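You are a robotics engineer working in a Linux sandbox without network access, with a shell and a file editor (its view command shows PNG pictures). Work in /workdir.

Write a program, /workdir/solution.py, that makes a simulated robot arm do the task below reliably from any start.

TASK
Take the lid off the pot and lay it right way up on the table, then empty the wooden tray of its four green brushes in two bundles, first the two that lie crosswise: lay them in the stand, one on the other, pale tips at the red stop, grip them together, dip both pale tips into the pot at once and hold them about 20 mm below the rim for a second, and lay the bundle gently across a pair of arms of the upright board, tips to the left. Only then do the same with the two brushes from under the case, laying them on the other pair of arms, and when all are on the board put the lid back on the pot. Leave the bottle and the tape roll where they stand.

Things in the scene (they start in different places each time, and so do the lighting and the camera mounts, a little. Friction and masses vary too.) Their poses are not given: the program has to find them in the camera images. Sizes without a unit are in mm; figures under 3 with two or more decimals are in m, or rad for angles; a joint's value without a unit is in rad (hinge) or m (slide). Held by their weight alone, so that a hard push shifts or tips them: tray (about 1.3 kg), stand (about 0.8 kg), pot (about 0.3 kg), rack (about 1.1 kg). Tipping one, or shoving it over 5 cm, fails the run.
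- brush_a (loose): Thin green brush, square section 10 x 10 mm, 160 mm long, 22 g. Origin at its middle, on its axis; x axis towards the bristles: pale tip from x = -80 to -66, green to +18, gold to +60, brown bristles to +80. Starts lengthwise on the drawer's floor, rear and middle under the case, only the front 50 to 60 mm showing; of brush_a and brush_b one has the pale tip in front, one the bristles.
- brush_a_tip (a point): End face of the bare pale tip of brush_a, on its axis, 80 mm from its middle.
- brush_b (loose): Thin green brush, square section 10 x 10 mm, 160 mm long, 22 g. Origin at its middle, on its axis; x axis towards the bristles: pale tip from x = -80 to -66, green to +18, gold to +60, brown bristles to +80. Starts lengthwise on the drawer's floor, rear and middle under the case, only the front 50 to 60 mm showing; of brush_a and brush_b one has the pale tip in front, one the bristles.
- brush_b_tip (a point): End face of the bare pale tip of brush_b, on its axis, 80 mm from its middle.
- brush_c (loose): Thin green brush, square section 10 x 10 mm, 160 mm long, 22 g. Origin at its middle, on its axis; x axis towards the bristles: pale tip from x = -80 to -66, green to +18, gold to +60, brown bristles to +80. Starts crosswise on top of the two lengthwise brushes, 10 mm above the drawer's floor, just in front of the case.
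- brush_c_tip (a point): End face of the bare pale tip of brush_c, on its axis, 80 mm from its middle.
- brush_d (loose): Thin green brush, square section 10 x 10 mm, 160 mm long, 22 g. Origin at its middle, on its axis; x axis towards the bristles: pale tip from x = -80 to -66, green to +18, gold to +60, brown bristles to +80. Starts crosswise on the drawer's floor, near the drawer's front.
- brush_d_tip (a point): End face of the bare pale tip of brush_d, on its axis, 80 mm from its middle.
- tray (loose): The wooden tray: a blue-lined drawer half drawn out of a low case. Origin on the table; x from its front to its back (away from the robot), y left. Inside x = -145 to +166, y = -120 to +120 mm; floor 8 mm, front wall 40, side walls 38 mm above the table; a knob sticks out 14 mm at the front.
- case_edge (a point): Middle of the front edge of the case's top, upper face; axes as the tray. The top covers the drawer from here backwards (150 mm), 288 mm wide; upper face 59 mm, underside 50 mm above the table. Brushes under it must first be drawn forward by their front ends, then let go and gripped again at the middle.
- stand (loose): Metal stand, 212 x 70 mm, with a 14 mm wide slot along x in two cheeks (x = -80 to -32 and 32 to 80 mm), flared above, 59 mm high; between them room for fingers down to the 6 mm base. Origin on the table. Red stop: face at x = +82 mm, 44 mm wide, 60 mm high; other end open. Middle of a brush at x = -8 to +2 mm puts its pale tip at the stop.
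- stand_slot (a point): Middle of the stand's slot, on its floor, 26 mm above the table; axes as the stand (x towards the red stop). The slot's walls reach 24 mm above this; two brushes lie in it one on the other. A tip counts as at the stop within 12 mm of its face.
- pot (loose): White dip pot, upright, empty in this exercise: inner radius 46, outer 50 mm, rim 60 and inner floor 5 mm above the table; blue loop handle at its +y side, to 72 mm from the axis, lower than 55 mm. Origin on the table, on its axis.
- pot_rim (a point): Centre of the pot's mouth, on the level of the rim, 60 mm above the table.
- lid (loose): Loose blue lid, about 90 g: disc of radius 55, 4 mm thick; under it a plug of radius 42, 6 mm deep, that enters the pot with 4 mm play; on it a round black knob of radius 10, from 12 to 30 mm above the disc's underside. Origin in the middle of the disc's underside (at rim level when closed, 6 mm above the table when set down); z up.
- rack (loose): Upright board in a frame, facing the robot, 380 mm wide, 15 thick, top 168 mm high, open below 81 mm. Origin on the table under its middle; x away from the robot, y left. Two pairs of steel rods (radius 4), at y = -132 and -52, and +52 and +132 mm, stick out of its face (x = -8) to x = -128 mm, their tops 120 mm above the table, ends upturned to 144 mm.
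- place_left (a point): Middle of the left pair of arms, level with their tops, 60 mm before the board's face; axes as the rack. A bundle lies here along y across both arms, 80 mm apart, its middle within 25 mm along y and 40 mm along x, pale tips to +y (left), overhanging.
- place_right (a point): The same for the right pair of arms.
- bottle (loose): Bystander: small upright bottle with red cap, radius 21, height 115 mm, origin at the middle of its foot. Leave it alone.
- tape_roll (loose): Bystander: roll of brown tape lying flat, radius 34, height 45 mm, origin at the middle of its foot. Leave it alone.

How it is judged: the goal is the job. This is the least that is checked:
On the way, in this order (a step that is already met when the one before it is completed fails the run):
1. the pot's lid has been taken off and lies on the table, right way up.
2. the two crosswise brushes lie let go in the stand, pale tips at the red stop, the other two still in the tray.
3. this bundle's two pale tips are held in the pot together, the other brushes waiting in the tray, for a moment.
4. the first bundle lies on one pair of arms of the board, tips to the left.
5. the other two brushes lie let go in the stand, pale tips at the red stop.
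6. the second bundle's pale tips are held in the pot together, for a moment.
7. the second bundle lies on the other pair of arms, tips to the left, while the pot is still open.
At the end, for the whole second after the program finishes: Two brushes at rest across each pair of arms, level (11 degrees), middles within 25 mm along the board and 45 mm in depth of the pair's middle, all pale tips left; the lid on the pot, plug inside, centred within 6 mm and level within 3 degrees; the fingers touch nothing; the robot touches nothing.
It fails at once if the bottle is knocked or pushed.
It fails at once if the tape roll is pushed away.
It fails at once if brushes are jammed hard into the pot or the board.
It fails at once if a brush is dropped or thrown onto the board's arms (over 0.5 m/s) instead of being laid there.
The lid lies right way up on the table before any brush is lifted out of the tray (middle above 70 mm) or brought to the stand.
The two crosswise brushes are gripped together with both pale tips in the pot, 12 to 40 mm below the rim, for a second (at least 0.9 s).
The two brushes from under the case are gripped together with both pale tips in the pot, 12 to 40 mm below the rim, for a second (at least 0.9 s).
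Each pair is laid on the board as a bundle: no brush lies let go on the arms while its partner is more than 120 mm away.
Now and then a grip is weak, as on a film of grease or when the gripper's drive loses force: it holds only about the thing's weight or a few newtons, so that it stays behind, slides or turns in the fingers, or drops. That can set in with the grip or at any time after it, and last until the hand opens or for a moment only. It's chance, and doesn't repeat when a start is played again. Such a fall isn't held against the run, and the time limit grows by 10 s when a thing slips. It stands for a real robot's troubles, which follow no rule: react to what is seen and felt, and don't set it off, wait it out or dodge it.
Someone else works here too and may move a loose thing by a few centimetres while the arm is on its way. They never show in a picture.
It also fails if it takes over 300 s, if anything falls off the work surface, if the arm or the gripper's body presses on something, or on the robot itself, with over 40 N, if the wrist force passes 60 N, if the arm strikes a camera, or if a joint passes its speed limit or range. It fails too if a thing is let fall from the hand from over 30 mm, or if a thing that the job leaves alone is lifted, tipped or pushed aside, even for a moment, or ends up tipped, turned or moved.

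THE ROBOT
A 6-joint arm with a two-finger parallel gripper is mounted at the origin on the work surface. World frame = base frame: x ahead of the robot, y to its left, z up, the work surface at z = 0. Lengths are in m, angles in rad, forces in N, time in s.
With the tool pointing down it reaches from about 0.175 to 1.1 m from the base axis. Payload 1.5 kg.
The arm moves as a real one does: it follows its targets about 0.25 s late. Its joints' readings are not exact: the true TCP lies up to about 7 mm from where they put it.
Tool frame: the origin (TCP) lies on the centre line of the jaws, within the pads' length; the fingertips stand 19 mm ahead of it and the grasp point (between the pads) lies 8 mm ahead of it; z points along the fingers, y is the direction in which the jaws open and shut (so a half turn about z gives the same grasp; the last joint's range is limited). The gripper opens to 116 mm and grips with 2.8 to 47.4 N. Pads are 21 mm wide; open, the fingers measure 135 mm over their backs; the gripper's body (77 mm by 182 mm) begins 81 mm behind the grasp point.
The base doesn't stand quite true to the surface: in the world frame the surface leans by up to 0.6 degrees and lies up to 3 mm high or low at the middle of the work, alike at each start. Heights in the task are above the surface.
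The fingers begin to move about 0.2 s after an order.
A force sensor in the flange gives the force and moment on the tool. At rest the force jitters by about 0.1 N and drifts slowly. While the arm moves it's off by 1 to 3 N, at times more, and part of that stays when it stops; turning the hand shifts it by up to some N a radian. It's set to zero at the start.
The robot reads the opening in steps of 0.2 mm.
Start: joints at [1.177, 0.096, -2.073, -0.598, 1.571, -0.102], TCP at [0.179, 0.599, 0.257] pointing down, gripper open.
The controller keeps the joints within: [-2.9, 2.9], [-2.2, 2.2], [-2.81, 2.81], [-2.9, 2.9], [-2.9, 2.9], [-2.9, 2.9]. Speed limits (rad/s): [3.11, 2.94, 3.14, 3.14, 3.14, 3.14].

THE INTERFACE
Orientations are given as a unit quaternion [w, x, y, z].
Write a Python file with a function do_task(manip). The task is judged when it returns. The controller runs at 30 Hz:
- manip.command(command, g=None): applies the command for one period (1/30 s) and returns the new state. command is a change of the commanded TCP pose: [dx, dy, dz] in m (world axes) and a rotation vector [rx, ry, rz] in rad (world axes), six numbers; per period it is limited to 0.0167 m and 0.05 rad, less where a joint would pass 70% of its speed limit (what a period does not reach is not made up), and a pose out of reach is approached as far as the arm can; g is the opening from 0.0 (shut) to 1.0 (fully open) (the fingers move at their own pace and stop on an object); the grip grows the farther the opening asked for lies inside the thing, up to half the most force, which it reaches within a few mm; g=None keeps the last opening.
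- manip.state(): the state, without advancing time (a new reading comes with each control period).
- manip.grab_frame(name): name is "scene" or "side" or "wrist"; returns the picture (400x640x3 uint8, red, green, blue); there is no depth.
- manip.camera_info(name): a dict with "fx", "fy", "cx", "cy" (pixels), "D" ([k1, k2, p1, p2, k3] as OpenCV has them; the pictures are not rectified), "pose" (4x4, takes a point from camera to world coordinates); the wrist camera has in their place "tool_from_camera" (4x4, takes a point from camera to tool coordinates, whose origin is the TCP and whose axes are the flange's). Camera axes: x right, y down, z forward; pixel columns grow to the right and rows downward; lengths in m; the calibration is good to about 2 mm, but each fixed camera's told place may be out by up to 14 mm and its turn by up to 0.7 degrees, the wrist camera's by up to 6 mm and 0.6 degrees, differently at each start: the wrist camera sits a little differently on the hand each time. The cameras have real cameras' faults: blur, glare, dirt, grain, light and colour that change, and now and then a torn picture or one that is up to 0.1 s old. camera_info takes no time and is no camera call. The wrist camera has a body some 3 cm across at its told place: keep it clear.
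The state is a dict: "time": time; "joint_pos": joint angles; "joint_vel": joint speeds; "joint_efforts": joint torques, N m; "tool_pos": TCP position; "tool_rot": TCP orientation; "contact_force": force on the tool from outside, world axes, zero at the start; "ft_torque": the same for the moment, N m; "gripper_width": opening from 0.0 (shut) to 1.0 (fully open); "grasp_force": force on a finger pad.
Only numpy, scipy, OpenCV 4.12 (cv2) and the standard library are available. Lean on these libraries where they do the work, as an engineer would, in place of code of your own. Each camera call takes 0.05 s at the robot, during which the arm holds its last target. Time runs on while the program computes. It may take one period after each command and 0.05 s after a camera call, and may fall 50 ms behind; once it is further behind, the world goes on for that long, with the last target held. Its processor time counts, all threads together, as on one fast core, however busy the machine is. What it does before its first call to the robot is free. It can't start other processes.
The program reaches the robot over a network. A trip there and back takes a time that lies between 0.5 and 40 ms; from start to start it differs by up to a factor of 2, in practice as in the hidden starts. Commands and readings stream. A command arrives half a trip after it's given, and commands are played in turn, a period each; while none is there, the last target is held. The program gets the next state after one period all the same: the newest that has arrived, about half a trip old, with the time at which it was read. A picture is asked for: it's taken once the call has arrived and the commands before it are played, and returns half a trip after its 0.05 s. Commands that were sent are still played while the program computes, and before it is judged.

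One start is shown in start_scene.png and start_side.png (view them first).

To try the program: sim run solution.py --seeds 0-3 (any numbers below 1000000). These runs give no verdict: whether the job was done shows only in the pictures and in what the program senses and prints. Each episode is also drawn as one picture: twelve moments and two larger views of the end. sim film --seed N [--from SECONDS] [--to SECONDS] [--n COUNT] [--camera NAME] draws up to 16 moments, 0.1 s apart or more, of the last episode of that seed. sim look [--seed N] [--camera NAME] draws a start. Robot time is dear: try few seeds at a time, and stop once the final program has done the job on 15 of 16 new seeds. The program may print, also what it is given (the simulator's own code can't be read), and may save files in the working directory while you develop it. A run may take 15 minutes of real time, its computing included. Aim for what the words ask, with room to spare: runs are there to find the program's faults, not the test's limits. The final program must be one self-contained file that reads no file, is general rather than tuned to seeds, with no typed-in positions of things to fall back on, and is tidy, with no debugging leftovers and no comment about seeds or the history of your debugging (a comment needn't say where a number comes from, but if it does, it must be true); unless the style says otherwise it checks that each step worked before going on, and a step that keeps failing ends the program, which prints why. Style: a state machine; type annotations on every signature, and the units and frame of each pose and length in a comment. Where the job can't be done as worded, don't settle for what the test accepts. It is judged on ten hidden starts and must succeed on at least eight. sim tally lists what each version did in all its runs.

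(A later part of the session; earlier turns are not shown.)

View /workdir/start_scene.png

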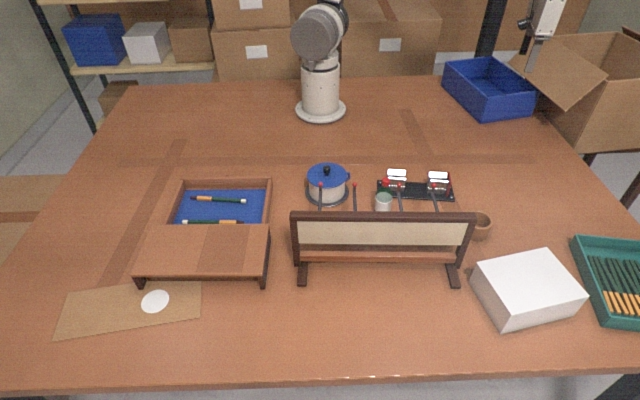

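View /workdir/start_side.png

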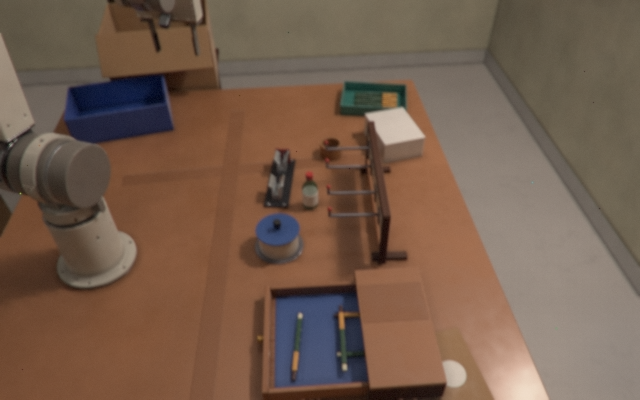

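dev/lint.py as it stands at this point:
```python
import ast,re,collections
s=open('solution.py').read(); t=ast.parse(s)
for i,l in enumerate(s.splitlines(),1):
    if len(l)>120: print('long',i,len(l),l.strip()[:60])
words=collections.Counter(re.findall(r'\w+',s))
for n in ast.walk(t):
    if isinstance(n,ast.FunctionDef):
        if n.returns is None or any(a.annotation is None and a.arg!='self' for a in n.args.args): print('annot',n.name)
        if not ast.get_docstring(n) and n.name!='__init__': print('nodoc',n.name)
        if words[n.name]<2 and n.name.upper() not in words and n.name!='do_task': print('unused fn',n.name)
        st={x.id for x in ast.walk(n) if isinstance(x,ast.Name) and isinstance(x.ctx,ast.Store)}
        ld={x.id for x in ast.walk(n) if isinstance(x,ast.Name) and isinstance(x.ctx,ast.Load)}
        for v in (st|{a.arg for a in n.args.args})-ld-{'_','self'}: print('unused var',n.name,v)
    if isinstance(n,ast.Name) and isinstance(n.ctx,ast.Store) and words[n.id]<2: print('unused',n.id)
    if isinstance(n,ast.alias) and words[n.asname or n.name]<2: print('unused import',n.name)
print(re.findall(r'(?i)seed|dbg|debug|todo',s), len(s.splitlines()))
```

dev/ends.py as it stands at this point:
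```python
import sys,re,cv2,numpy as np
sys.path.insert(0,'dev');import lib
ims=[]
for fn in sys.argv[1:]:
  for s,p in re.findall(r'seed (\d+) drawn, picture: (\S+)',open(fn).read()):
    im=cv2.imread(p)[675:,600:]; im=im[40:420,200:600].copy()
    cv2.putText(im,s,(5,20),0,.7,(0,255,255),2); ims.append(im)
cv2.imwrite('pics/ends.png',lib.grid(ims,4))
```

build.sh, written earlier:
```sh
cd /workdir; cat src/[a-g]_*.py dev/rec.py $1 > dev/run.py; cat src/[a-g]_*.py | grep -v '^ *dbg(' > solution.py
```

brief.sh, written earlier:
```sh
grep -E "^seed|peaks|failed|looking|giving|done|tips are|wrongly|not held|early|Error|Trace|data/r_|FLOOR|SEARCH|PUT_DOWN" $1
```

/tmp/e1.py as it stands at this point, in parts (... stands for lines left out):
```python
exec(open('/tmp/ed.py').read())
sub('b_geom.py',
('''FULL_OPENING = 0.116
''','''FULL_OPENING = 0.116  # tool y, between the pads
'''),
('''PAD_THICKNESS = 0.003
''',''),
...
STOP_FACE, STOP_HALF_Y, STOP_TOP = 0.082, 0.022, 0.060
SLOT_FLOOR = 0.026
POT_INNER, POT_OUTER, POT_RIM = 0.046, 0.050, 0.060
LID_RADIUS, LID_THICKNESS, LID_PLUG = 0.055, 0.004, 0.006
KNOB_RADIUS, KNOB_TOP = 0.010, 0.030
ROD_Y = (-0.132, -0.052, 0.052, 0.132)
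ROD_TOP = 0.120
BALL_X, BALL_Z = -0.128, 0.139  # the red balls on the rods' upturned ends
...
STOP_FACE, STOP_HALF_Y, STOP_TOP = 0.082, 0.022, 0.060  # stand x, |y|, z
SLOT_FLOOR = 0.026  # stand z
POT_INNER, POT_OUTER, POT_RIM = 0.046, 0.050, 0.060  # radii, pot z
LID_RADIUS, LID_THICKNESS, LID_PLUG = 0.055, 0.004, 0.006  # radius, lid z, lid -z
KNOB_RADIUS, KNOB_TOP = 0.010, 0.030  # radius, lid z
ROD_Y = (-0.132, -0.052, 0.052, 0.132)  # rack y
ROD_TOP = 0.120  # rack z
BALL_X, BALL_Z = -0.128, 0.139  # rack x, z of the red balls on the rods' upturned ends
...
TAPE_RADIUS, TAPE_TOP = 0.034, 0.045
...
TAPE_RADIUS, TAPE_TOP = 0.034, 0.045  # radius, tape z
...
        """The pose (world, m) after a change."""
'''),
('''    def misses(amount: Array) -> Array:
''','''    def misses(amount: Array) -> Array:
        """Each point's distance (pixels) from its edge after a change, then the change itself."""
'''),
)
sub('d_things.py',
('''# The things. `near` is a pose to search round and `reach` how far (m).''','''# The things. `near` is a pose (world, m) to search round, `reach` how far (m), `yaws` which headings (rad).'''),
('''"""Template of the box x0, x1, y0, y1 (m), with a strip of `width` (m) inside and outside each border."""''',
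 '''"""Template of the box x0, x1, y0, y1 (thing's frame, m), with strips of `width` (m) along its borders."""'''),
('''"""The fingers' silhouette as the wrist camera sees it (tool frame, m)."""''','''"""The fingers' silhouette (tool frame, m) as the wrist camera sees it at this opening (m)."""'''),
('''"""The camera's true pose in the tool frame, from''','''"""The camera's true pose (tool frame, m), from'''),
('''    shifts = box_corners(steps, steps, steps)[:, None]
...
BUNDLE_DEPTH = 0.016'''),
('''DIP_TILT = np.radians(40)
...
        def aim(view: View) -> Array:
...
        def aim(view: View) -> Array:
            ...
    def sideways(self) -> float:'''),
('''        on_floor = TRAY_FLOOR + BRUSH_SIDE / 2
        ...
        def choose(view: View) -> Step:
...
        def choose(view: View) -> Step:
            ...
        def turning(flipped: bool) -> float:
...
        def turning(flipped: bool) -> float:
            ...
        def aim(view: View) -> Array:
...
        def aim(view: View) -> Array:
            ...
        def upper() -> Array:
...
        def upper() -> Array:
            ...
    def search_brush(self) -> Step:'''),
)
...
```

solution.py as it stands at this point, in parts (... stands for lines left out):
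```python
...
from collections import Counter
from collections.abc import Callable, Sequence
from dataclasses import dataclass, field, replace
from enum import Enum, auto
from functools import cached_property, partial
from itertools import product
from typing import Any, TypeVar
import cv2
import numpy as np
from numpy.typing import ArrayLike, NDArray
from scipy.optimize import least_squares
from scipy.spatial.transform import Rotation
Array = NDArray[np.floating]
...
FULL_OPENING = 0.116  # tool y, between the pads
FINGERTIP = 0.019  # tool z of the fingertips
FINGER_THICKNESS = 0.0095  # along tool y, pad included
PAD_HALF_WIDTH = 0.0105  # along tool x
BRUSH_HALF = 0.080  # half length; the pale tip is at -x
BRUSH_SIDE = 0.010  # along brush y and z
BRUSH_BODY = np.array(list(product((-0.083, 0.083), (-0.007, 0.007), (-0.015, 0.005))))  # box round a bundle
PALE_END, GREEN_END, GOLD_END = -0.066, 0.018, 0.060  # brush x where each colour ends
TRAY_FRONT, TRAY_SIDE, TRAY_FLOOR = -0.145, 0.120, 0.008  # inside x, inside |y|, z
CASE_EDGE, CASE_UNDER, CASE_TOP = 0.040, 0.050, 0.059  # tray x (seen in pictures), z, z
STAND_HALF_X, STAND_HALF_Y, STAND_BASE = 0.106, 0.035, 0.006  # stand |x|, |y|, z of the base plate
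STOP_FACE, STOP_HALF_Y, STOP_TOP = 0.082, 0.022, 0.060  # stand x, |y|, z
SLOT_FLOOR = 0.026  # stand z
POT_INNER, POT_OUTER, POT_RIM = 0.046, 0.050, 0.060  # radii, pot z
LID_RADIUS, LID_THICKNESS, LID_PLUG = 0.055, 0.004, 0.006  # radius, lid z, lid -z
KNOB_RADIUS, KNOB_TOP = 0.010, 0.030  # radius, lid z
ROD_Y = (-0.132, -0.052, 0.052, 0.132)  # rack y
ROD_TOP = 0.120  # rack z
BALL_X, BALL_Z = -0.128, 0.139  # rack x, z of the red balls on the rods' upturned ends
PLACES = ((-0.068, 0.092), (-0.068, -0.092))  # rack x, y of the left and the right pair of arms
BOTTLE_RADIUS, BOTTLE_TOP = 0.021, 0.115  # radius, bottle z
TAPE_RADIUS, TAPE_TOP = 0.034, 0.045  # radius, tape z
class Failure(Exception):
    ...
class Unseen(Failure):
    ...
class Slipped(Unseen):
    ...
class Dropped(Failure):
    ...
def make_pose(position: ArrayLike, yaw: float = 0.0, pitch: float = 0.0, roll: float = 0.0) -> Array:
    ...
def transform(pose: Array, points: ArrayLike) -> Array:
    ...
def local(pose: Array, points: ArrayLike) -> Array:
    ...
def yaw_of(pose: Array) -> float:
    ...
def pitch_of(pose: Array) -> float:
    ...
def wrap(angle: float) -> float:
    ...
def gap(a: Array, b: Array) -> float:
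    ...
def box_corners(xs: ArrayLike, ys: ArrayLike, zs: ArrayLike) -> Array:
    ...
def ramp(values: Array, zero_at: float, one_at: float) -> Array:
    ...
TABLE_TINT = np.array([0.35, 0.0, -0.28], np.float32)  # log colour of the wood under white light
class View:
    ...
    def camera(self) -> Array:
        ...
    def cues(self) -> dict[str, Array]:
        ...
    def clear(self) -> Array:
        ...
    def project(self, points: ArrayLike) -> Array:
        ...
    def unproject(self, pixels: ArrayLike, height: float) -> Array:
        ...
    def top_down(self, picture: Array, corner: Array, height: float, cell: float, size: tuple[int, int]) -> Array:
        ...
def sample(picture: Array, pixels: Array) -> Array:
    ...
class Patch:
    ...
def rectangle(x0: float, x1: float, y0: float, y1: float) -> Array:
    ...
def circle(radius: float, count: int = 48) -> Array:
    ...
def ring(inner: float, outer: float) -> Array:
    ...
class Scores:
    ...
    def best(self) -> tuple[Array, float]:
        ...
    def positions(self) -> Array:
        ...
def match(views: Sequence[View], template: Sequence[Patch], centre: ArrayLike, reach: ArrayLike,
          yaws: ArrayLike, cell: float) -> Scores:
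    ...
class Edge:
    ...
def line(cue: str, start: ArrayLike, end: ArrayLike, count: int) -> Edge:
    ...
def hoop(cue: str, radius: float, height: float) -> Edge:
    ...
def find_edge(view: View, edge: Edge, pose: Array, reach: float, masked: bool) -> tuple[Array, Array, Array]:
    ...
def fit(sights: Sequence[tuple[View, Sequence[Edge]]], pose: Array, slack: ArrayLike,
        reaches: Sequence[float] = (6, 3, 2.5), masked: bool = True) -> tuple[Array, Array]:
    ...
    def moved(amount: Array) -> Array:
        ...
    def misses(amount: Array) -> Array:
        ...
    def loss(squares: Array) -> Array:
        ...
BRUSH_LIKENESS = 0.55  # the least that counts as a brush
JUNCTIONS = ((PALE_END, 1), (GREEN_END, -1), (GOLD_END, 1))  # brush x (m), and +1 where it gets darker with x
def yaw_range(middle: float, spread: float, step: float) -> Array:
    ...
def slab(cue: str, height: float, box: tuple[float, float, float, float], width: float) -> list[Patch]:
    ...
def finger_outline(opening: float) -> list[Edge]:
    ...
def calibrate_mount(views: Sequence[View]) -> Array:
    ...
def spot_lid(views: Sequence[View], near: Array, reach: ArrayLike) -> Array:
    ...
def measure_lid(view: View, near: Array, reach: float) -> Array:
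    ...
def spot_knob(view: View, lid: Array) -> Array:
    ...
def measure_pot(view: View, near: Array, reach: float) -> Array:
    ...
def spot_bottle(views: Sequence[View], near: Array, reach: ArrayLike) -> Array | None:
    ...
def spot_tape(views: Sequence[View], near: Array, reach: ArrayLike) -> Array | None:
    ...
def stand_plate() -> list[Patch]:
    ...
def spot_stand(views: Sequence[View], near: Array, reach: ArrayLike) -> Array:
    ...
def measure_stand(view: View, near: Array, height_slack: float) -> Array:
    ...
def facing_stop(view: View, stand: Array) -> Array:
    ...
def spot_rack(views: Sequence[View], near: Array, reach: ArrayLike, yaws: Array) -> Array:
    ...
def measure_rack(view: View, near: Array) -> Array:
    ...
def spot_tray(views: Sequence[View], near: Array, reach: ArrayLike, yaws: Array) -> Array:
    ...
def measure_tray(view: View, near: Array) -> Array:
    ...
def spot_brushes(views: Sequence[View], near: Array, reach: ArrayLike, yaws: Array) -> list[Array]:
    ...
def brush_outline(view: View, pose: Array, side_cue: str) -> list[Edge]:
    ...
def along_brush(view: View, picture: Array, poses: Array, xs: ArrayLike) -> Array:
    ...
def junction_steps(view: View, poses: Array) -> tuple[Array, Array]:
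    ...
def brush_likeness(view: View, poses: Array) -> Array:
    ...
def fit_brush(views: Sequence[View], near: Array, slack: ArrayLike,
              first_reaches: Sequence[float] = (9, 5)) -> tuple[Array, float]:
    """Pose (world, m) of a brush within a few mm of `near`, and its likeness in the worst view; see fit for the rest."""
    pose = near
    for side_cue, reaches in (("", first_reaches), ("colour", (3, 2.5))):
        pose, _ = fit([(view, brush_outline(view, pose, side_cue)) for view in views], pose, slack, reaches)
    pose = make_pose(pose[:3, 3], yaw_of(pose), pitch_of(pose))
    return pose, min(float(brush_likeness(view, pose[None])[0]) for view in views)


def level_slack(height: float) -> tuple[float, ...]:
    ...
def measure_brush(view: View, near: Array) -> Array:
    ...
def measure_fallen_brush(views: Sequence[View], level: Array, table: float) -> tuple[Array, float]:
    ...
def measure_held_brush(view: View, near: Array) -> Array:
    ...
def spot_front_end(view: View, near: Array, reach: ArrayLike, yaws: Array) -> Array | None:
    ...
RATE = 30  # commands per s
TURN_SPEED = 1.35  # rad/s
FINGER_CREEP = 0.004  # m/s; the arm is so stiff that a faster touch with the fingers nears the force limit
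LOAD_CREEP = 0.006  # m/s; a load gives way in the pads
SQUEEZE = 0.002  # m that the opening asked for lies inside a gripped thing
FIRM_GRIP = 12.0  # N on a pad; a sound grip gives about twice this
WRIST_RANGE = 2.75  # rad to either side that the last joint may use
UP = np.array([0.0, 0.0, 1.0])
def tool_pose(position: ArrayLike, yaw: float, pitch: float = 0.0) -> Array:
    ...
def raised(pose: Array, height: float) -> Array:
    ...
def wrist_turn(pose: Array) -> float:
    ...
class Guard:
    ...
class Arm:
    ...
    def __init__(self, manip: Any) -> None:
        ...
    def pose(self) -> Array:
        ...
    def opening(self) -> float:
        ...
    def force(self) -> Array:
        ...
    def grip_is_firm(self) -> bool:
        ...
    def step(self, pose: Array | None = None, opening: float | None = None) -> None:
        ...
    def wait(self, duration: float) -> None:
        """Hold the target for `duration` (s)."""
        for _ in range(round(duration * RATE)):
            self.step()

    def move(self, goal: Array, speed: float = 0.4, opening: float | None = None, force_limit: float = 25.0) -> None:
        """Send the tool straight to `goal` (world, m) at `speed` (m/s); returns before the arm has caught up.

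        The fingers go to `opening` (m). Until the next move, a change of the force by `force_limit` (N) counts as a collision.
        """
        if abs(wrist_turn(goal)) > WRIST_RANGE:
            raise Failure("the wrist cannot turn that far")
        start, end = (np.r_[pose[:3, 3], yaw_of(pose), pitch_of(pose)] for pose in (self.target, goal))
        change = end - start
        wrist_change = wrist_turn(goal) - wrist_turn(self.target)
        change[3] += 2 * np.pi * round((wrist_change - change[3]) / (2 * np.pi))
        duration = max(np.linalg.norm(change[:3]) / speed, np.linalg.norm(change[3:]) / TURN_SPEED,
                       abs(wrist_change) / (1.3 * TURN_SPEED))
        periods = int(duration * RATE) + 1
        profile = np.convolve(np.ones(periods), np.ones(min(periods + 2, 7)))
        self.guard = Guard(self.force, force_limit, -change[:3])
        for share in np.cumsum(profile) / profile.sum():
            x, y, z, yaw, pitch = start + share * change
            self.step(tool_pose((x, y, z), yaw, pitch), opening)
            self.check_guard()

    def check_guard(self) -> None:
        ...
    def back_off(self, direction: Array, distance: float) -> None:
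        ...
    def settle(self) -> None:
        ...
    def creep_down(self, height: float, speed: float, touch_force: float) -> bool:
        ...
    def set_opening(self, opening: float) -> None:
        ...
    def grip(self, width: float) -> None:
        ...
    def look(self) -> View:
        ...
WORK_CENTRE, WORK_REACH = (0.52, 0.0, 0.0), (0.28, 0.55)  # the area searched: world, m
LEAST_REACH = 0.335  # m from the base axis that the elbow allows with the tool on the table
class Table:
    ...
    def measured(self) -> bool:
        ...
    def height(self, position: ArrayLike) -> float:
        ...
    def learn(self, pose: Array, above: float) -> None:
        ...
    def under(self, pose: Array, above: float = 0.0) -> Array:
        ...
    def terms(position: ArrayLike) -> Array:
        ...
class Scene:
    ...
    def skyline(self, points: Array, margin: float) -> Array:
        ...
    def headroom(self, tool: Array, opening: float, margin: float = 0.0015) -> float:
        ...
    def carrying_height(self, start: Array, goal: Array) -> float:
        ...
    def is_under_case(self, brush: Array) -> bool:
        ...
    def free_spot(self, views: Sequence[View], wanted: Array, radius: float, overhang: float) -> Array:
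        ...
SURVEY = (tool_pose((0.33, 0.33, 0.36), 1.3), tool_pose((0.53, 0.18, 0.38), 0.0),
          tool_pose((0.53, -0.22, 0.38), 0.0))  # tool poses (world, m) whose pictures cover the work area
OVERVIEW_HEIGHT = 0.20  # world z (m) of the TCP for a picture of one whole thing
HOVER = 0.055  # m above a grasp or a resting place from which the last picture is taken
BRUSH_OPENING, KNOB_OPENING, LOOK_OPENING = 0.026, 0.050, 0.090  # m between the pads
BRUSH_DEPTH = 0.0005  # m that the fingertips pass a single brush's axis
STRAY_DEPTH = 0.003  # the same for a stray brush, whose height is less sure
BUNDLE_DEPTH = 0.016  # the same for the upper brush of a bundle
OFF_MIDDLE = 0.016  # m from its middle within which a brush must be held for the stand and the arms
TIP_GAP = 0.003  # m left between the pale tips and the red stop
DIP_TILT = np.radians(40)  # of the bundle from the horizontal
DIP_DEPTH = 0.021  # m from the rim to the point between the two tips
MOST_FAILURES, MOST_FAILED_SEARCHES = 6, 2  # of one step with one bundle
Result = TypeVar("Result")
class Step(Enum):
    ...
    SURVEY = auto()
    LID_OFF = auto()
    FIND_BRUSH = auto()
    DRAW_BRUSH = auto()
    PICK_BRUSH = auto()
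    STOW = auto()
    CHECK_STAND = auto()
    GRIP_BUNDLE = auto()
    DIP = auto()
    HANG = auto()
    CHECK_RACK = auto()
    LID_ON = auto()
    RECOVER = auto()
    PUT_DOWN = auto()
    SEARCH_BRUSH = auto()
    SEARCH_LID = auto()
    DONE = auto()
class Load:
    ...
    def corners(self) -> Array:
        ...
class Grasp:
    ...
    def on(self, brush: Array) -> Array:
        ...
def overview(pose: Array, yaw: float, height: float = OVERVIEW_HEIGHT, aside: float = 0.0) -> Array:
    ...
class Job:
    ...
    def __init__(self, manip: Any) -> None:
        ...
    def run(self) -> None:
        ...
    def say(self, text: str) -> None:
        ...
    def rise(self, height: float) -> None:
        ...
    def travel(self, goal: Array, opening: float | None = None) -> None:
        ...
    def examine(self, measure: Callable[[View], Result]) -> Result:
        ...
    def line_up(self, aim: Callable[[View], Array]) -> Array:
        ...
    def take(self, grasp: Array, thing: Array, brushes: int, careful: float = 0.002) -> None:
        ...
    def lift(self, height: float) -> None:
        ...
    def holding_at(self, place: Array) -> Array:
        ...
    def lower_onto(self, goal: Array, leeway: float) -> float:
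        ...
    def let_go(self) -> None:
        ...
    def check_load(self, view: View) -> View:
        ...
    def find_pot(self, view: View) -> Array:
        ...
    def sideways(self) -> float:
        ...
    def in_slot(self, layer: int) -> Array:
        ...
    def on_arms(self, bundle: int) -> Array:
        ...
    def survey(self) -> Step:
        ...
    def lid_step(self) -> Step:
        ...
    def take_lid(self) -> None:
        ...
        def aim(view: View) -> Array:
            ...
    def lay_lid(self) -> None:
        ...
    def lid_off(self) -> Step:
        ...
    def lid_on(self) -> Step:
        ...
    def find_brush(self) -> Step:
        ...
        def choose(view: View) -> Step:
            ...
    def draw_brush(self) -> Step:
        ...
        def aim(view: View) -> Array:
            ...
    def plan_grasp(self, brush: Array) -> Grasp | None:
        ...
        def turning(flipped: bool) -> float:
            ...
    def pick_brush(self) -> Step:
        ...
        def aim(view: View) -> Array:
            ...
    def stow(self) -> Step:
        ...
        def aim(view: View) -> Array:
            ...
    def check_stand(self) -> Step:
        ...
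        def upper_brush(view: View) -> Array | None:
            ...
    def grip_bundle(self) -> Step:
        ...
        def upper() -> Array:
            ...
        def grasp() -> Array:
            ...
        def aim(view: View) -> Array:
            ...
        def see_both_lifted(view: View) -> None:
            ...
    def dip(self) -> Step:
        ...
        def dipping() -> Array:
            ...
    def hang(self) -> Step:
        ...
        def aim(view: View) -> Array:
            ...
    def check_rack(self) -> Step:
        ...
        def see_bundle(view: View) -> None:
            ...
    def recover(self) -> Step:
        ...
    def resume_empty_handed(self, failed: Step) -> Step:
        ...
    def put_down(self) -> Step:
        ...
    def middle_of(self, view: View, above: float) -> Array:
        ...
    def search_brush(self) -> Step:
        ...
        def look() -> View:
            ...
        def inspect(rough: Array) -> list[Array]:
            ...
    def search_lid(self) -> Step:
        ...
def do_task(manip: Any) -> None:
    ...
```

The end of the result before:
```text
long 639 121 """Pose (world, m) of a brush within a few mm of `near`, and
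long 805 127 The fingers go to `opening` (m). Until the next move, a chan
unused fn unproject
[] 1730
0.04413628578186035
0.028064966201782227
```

```bash
cd /workdir && cat > /tmp/e2.py <<'E'
exec(open('/tmp/ed.py').read())
s=open('src/c_view.py').read()
s=re.sub(r'    def unproject.*?\n\n','',s,count=1,flags=re.S); open('src/c_view.py','w').write(s)
sub('d_things.py',('and its likeness in the worst view; see fit for the rest.','and its worst likeness; see fit for the rest.'))
sub('e_arm.py',('''Until the next move, a change of the force by `force_limit` (N) counts as a collision.''','''Until the next move, a change of the force by `force_limit` (N)
        counts as a collision.'''))
E
python3 /tmp/e2.py && sh dev/build.sh && python3 dev/lint.py && time sim run solution.py --seeds 100-103 > v1.txt; cat v1.txt | cut -c1-170
```

```text
[] 1725
seed 100: ran (179.66 s, 2.08 s of it while the program computed)
  peaks (forces smoothed over 0.04 s; joint_speed as a share of its limit): {'wrist_N': 9.03, 'joint_speed': 0.55}
  printed:
       0.0 s  SURVEY
       6.3 s  LID_OFF
      21.0 s  CHECK_STAND
      23.3 s  FIND_BRUSH
      26.0 s  PICK_BRUSH
      32.0 s  STOW
      40.2 s  CHECK_STAND
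      42.2 s  FIND_BRUSH
      44.8 s  PICK_BRUSH
      51.2 s  STOW
      58.1 s  CHECK_STAND
      60.1 s  GRIP_BUNDLE
      66.8 s  DIP
      73.4 s  the tips are 16 and 24 mm below the rim
      74.8 s  HANG
      81.7 s  CHECK_RACK
      83.4 s  FIND_BRUSH
      85.8 s  DRAW_BRUSH
      93.0 s  FIND_BRUSH
      95.0 s  PICK_BRUSH
     100.3 s  STOW
     107.4 s  CHECK_STAND
     111.7 s  FIND_BRUSH
     114.4 s  DRAW_BRUSH
     122.0 s  FIND_BRUSH
     124.0 s  PICK_BRUSH
     129.5 s  STOW
     136.8 s  CHECK_STAND
     138.7 s  GRIP_BUNDLE
     145.4 s  DIP
     151.9 s  the tips are 16 and 24 mm below the rim
     153.3 s  HANG
     159.5 s  CHECK_RACK
     161.3 s  LID_ON
     178.3 s  the job is done
seed 101: ran (186.51 s, 2.37 s of it while the program computed)
  peaks (forces smoothed over 0.04 s; joint_speed as a share of its limit): {'wrist_N': 9.71, 'joint_speed': 0.55}
  printed:
       0.0 s  SURVEY
       6.4 s  LID_OFF
      20.8 s  CHECK_STAND
      23.4 s  FIND_BRUSH
      26.0 s  PICK_BRUSH
      32.3 s  STOW
      40.4 s  CHECK_STAND
      42.3 s  FIND_BRUSH
      44.9 s  PICK_BRUSH
      51.3 s  STOW
      57.3 s  CHECK_STAND
      59.2 s  GRIP_BUNDLE
      65.9 s  DIP
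      72.6 s  the tips are 16 and 24 mm below the rim
      73.9 s  HANG
      80.9 s  CHECK_RACK
      82.6 s  FIND_BRUSH
      85.1 s  DRAW_BRUSH
      92.5 s  FIND_BRUSH
      94.6 s  PICK_BRUSH
     100.2 s  STOW
     106.6 s  CHECK_STAND
     110.8 s  FIND_BRUSH
     113.4 s  DRAW_BRUSH
     118.3 s  DRAW_BRUSH failed: the grip is only 1.4 N
     118.3 s  RECOVER
     119.7 s  FIND_BRUSH
     121.7 s  DRAW_BRUSH
     129.0 s  FIND_BRUSH
     131.0 s  PICK_BRUSH
     136.6 s  STOW
     143.0 s  CHECK_STAND
     144.9 s  GRIP_BUNDLE
     151.5 s  DIP
     158.3 s  the tips are 16 and 24 mm below the rim
     159.6 s  HANG
     166.8 s  CHECK_RACK
     168.6 s  LID_ON
     185.2 s  the job is done
seed 102: ran (181.01 s, 1.88 s of it while the program computed)
  peaks (forces smoothed over 0.04 s; joint_speed as a share of its limit): {'wrist_N': 9.74, 'joint_speed': 0.58}; upsets: ['stand was moved 26 mm at 10.2 s']
  printed:
       0.0 s  SURVEY
       6.4 s  LID_OFF
      21.0 s  CHECK_STAND
      23.2 s  FIND_BRUSH
      25.7 s  PICK_BRUSH
      31.9 s  STOW
      41.1 s  CHECK_STAND
      43.0 s  FIND_BRUSH
      45.5 s  PICK_BRUSH
      52.0 s  STOW
      59.0 s  CHECK_STAND
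      60.9 s  GRIP_BUNDLE
      67.6 s  DIP
      74.0 s  the tips are 16 and 24 mm below the rim
      75.4 s  HANG
      82.4 s  CHECK_RACK
      84.2 s  FIND_BRUSH
      86.7 s  DRAW_BRUSH
      94.0 s  FIND_BRUSH
      96.1 s  PICK_BRUSH
     101.7 s  STOW
     108.8 s  CHECK_STAND
     113.1 s  FIND_BRUSH
     115.6 s  DRAW_BRUSH
     123.2 s  FIND_BRUSH
     125.3 s  PICK_BRUSH
     130.8 s  STOW
     138.0 s  CHECK_STAND
     139.9 s  GRIP_BUNDLE
     146.7 s  DIP
     153.0 s  the tips are 16 and 24 mm below the rim
     154.4 s  HANG
     161.3 s  CHECK_RACK
     163.1 s  LID_ON
     179.7 s  the job is done
seed 103: ran (186.47 s, 1.93 s of it while the program computed)
  peaks (forces smoothed over 0.04 s; joint_speed as a share of its limit): {'wrist_N': 9.63, 'joint_speed': 0.6}; upsets: ['stand was moved 18 mm at 8.8 s']
  printed:
       0.0 s  SURVEY
       6.5 s  LID_OFF
      12.8 s  LID_OFF failed: the grip is only 3.4 N
      12.8 s  RECOVER
      14.1 s  SEARCH_LID
      15.9 s  LID_OFF
      28.6 s  CHECK_STAND
      30.8 s  FIND_BRUSH
      33.5 s  PICK_BRUSH
      39.7 s  STOW
      47.7 s  CHECK_STAND
      49.6 s  FIND_BRUSH
      52.3 s  PICK_BRUSH
      58.6 s  STOW
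      65.5 s  CHECK_STAND
      67.5 s  GRIP_BUNDLE
      74.2 s  DIP
      80.7 s  the tips are 16 and 24 mm below the rim
      82.1 s  HANG
      88.7 s  CHECK_RACK
      90.5 s  FIND_BRUSH
      93.0 s  DRAW_BRUSH
     100.4 s  FIND_BRUSH
     102.4 s  PICK_BRUSH
     108.0 s  STOW
     115.2 s  CHECK_STAND
     119.5 s  FIND_BRUSH
     122.0 s  DRAW_BRUSH
     129.4 s  FIND_BRUSH
     131.5 s  PICK_BRUSH
     137.1 s  STOW
     144.0 s  CHECK_STAND
     145.9 s  GRIP_BUNDLE
     152.6 s  DIP
     159.0 s  the tips are 16 and 24 mm below the rim
     160.3 s  HANG
     166.9 s  CHECK_RACK
     168.6 s  LID_ON
     185.1 s  the job is done
seed 100 drawn, picture: /workdir/pics/film_32_100.png
seed 101 drawn, picture: /workdir/pics/film_32_101.png
seed 102 drawn, picture: /workdir/pics/film_32_102.png
seed 103 drawn, picture: /workdir/pics/film_32_103.png
4 run

real	3m39.586s
user	0m0.036s
sys	0m0.004s
```

View /workdir/pics/film_32_100.png

```bash
cd /workdir && python3 dev/ends.py v1.txt && sim film --seed 101 --from 70.5 --to 73.5 --n 12 --camera side
```

View /workdir/pics/ends.png

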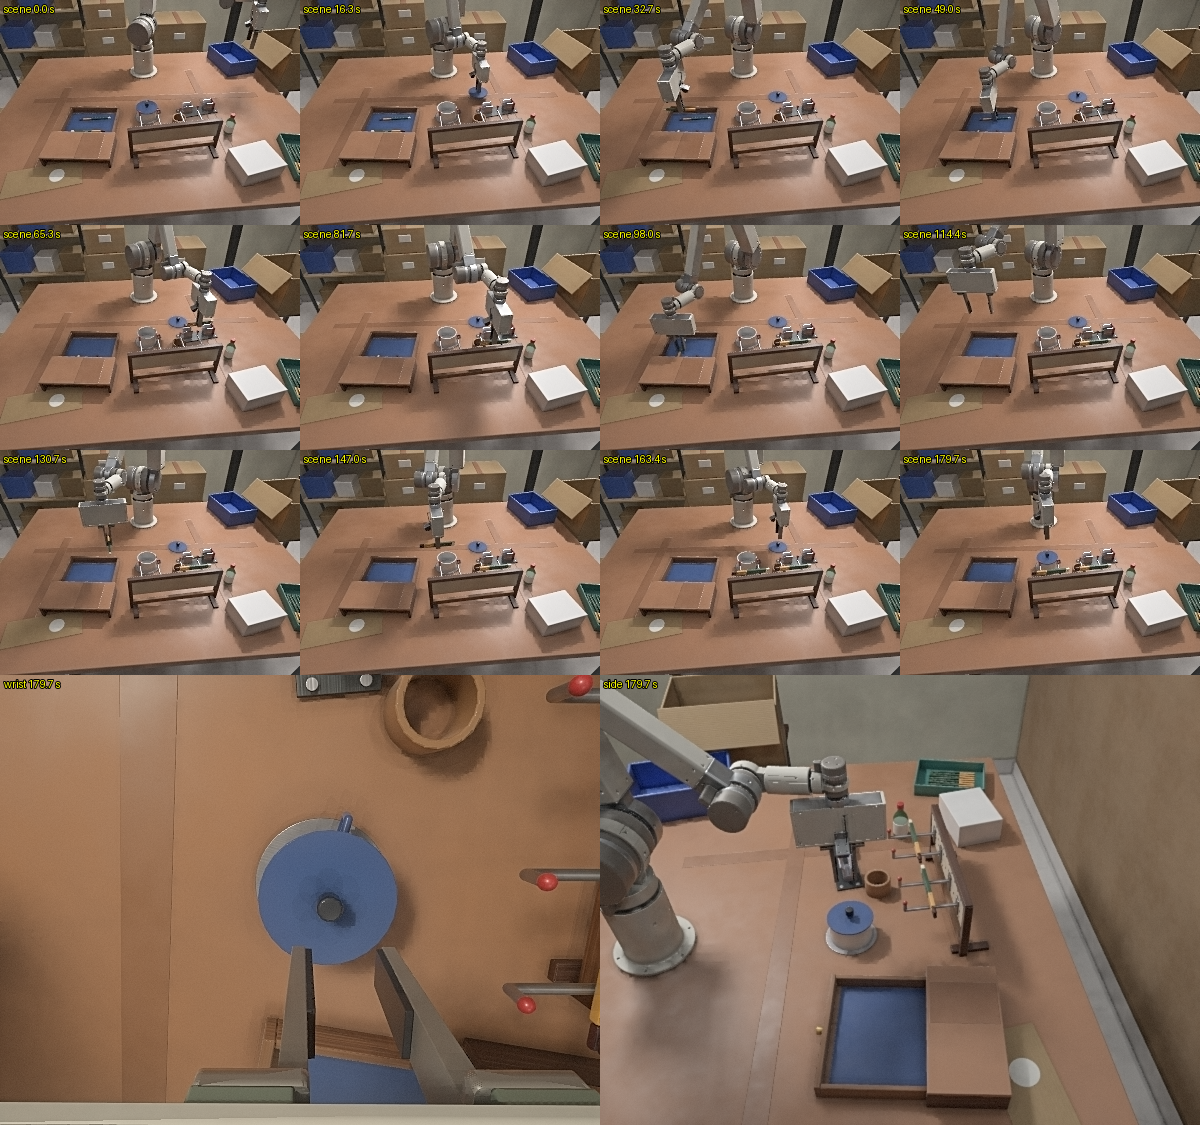

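```text
picture: /workdir/pics/part_2_101.png
```

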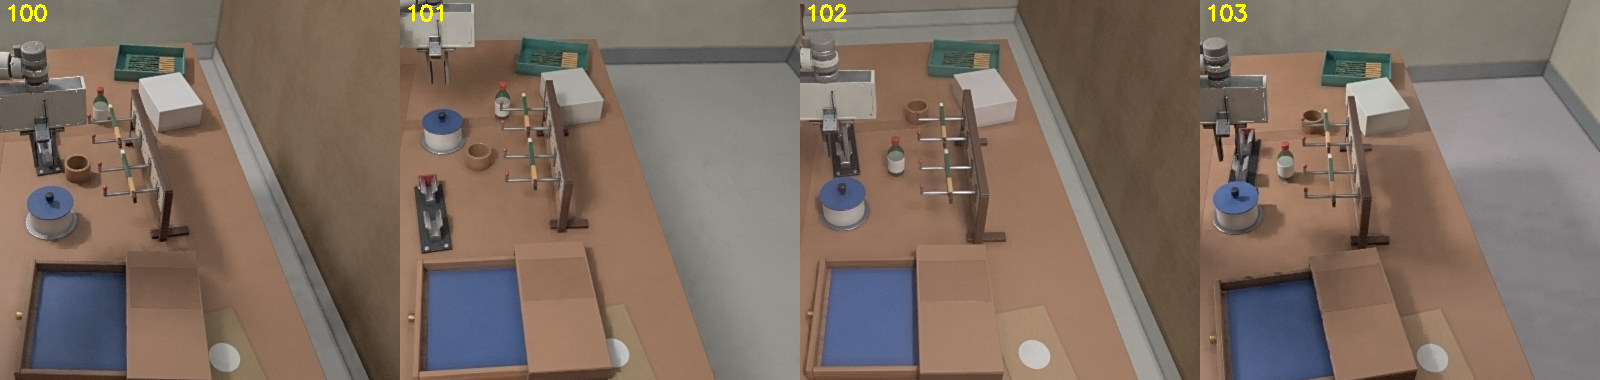

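View /workdir/pics/part_2_101.png

```bash
cd /workdir && sim run solution.py --seeds 104-107 > v2.txt; sh dev/brief.sh v2.txt | cut -c1-200; python3 dev/ends.py v2.txt
```

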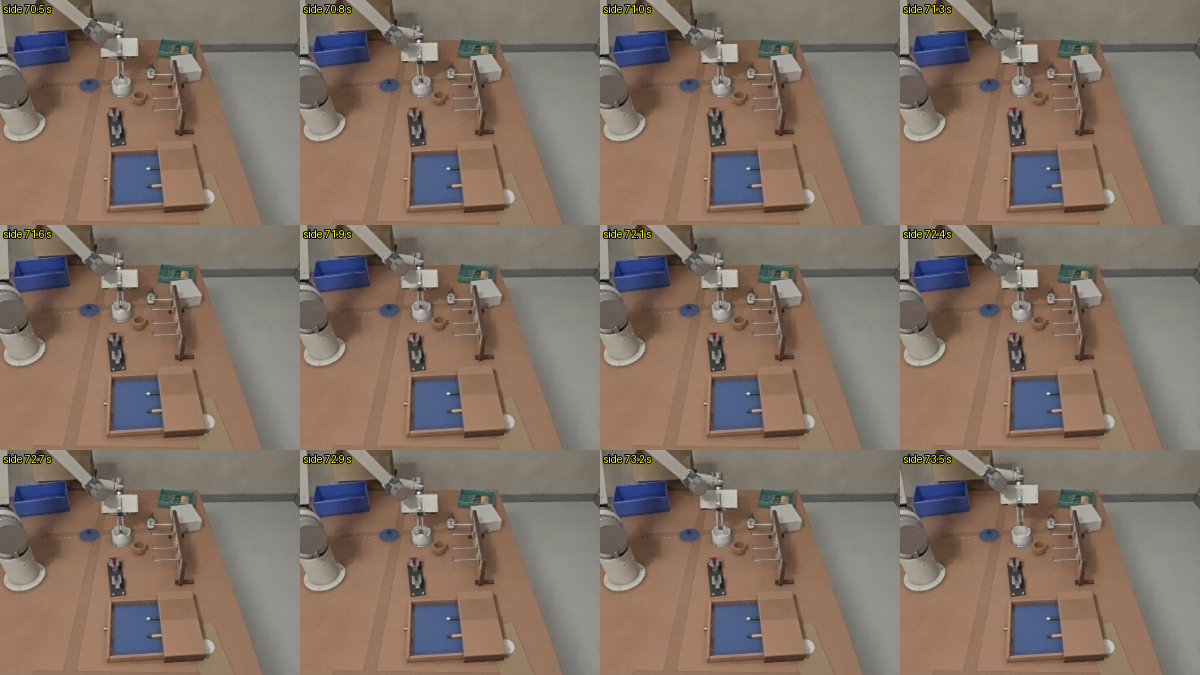

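```text
seed 104: stopped at 171.55 s: the force at the wrist passed 60 N (171.55 s, 2.89 s of it while the program computed)
  peaks (forces smoothed over 0.04 s; joint_speed as a share of its limit): {'wrist_N': 64.89, 'joint_speed': 0.45}
      74.3 s  the tips are 16 and 24 mm below the rim
     128.3 s  DRAW_BRUSH failed: the thing does not stay where it is seen
     136.1 s  DRAW_BRUSH failed: the thing does not stay where it is seen
     143.9 s  looking again: the brush's front end is not where it was
     145.9 s  DRAW_BRUSH failed: the thing does not stay where it is seen
     154.7 s  DRAW_BRUSH failed: the hand has run into something
seed 105: ran (178.54 s, 1.95 s of it while the program computed)
  peaks (forces smoothed over 0.04 s; joint_speed as a share of its limit): {'wrist_N': 10.47, 'joint_speed': 0.57}; upsets: ['stand was moved 29 mm at 14.4 s']
      72.9 s  the tips are 16 and 24 mm below the rim
     151.0 s  the tips are 16 and 24 mm below the rim
     177.2 s  the job is done
seed 106: ran (180.49 s, 2.18 s of it while the program computed)
  peaks (forces smoothed over 0.04 s; joint_speed as a share of its limit): {'wrist_N': 9.55, 'joint_speed': 0.6}
      73.7 s  the tips are 16 and 24 mm below the rim
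     153.4 s  the tips are 16 and 24 mm below the rim
     179.2 s  the job is done
seed 107: ran (187.63 s, 2.23 s of it while the program computed)
  peaks (forces smoothed over 0.04 s; joint_speed as a share of its limit): {'wrist_N': 9.05, 'joint_speed': 0.56}
      73.0 s  the tips are 16 and 24 mm below the rim
     129.3 s  PICK_BRUSH failed: the grip has gone weak
     159.6 s  the tips are 16 and 24 mm below the rim
     186.3 s  the job is done
seed 104 drawn, picture: /workdir/pics/film_36_104.png
seed 105 drawn, picture: /workdir/pics/film_36_105.png
seed 106 drawn, picture: /workdir/pics/film_36_106.png
seed 107 drawn, picture: /workdir/pics/film_36_107.png
```

```bash
cd /workdir && sed -n 1,70p v2.txt | cut -c1-150; sim film --seed 104 --from 84 --to 171 --n 16 --camera wrist; sim run dev/run.py --seeds 104 > d104.txt; cut -c1-170 d104.txt | sed -n '/CHECK_RACK/,$p'
```

View /workdir/pics/film_36_104.png

```text
seed 104: stopped at 171.55 s: the force at the wrist passed 60 N (171.55 s, 2.89 s of it while the program computed)
  peaks (forces smoothed over 0.04 s; joint_speed as a share of its limit): {'wrist_N': 64.89, 'joint_speed': 0.45}
  printed:
       0.0 s  SURVEY
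       6.4 s  LID_OFF
      20.9 s  CHECK_STAND
      23.8 s  FIND_BRUSH
      26.6 s  PICK_BRUSH
      32.9 s  STOW
      41.1 s  CHECK_STAND
      43.1 s  FIND_BRUSH
      45.9 s  PICK_BRUSH
      52.4 s  STOW
      59.2 s  CHECK_STAND
      61.2 s  GRIP_BUNDLE
      67.8 s  DIP
      74.3 s  the tips are 16 and 24 mm below the rim
      75.7 s  HANG
      82.0 s  CHECK_RACK
      83.7 s  FIND_BRUSH
      86.1 s  DRAW_BRUSH
      93.4 s  FIND_BRUSH
      95.5 s  DRAW_BRUSH
     103.3 s  FIND_BRUSH
     105.4 s  PICK_BRUSH
     111.0 s  STOW
     118.2 s  CHECK_STAND
     120.1 s  FIND_BRUSH
     122.8 s  DRAW_BRUSH
     128.3 s  DRAW_BRUSH failed: the thing does not stay where it is seen
     128.3 s  RECOVER
     129.6 s  FIND_BRUSH
     131.1 s  DRAW_BRUSH
     136.1 s  DRAW_BRUSH failed: the thing does not stay where it is seen
     136.1 s  RECOVER
     137.4 s  FIND_BRUSH
     139.0 s  DRAW_BRUSH
     143.9 s  looking again: the brush's front end is not where it was
     145.9 s  DRAW_BRUSH failed: the thing does not stay where it is seen
     145.9 s  RECOVER
     147.2 s  FIND_BRUSH
     148.8 s  DRAW_BRUSH
     154.7 s  DRAW_BRUSH failed: the hand has run into something
     154.7 s  RECOVER
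     156.1 s  FIND_BRUSH
     158.0 s  DRAW_BRUSH
     166.2 s  FIND_BRUSH
     168.3 s  PICK_BRUSH
seed 105: ran (178.54 s, 1.95 s of it while the program computed)
  peaks (forces smoothed over 0.04 s; joint_speed as a share of its limit): {'wrist_N': 10.47, 'joint_speed': 0.57}; upsets: ['stand was moved 29 mm a
  printed:
       0.0 s  SURVEY
       6.5 s  LID_OFF
      21.4 s  CHECK_STAND
      23.6 s  FIND_BRUSH
      26.0 s  PICK_BRUSH
      32.3 s  STOW
      39.9 s  CHECK_STAND
      42.0 s  FIND_BRUSH
      44.7 s  PICK_BRUSH
      51.2 s  STOW
      57.2 s  CHECK_STAND
      59.4 s  GRIP_BUNDLE
      66.2 s  DIP
      72.9 s  the tips are 16 and 24 mm below the rim
      74.3 s  HANG
      80.8 s  CHECK_RACK
      82.5 s  FIND_BRUSH
      84.9 s  DRAW_BRUSH
      92.2 s  FIND_BRUSH
picture: /workdir/pics/part_3_104.png
     229.7 s  CHECK_RACK
              v55 hung [-1.4  0.3  1. ]
     231.4 s  FIND_BRUSH
              v56 tray (567.1 -292.2 -3.7 y-5.7 p-0.0)
     233.8 s  DRAW_BRUSH
              v57 end (544.9 -329.9 9.3 y-7.7 p0.0) [-18.4 -39.8  13. ]
              v57 take [-0.2  0.6 -0.7] w 0.009688 F 23.65 room 4.5
     241.1 s  FIND_BRUSH
              v58 tray (566.7 -292.5 -3.7 y-6.0 p-0.0) (513.5 -322.9 10.2 y-7.1 p0.0) 0.3725
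     243.1 s  DRAW_BRUSH
              v59 end (557.5 -242.0 9.3 y-4.0 p0.0) [-14.5  49.3  13. ]
              v59 take [ 0.1  0.4 -0.6] w 0.009498 F 23.67 room 4.5
     250.8 s  FIND_BRUSH
              v60 tray (566.8 -292.4 -3.7 y-5.8 p-0.0) (521.8 -236.0 10.2 y173.9 p-0.0) 1 (513.5 -322.9 9.7 y-7.0 p0.0) 0.4251
     252.9 s  PICK_BRUSH
              v61 brush (520.8 -239.4 10.2 y171.5 p-0.0) Grasp(along=np.float64(0.0), depth=0.0005, flipped=False, opening=0.026, aside=0.0)
              v61 take [ 0.2  0.4 -0.6] w 0.009688 F 23.68 room 5.372
     258.6 s  STOW
              v62 held 0.7422 -2.734 1
              v62 stand (420.6 11.0 -5.0 y100.3 p-0.0)
              v62 touch [-0.4  0.5  0.8]
     265.7 s  CHECK_STAND
              v63 red 1 0
              v63 stand (420.4 11.7 -4.4 y100.1 p-0.0) brush [-0.1  0.1 29.3] 1
     267.7 s  FIND_BRUSH
              v64 tray (566.9 -292.4 -3.4 y-5.8 p-0.0) (513.8 -322.9 10.6 y-6.8 p0.0) 0.4265
     270.4 s  DRAW_BRUSH
              v65 end (518.7 -323.0 9.6 y-11.8 p0.0) [-44.9 -35.4  13. ]
              v66 end (506.7 -322.0 9.6 y-11.8 p0.0) [-56.9 -35.6  13. ]
     274.6 s  looking again: the brush's front end is not where it was
              v68 end (504.7 -321.0 9.6 y-11.8 p0.0) [-59.  -34.8  13. ]
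     279.2 s  DRAW_BRUSH failed: the grip is only 5.6 N
     279.2 s  RECOVER
     280.5 s  FIND_BRUSH
              v69 tray (566.9 -292.6 -3.4 y-5.9 p-0.0) (515.0 -320.8 9.8 y-14.1 p0.0) 0.575
     282.5 s  PICK_BRUSH
              v70 brush (514.9 -321.9 9.8 y-12.5 p0.0) Grasp(along=np.float64(0.0), depth=0.0005, flipped=True, opening=0.026, aside=0.0)
              v70 take [ 0.423  0.157 -0.347] w 0.009688 F 23.69 room 4.68
     288.0 s  STOW
              v71 held 0.08044 0.9069 1
              v71 stand (420.8 9.9 -5.0 y100.1 p-0.0)
              v71 touch [ 0.312  0.37  -0.083]
     294.9 s  CHECK_STAND
              v72 red 1 0
              v72 stand (420.5 11.7 -5.0 y100.1 p-0.0) brush [-1.5 -1.6 40.1] 1
     299.1 s  GRIP_BUNDLE
seed 104 drawn, picture: /workdir/pics/film_37_104.png
1 run
```

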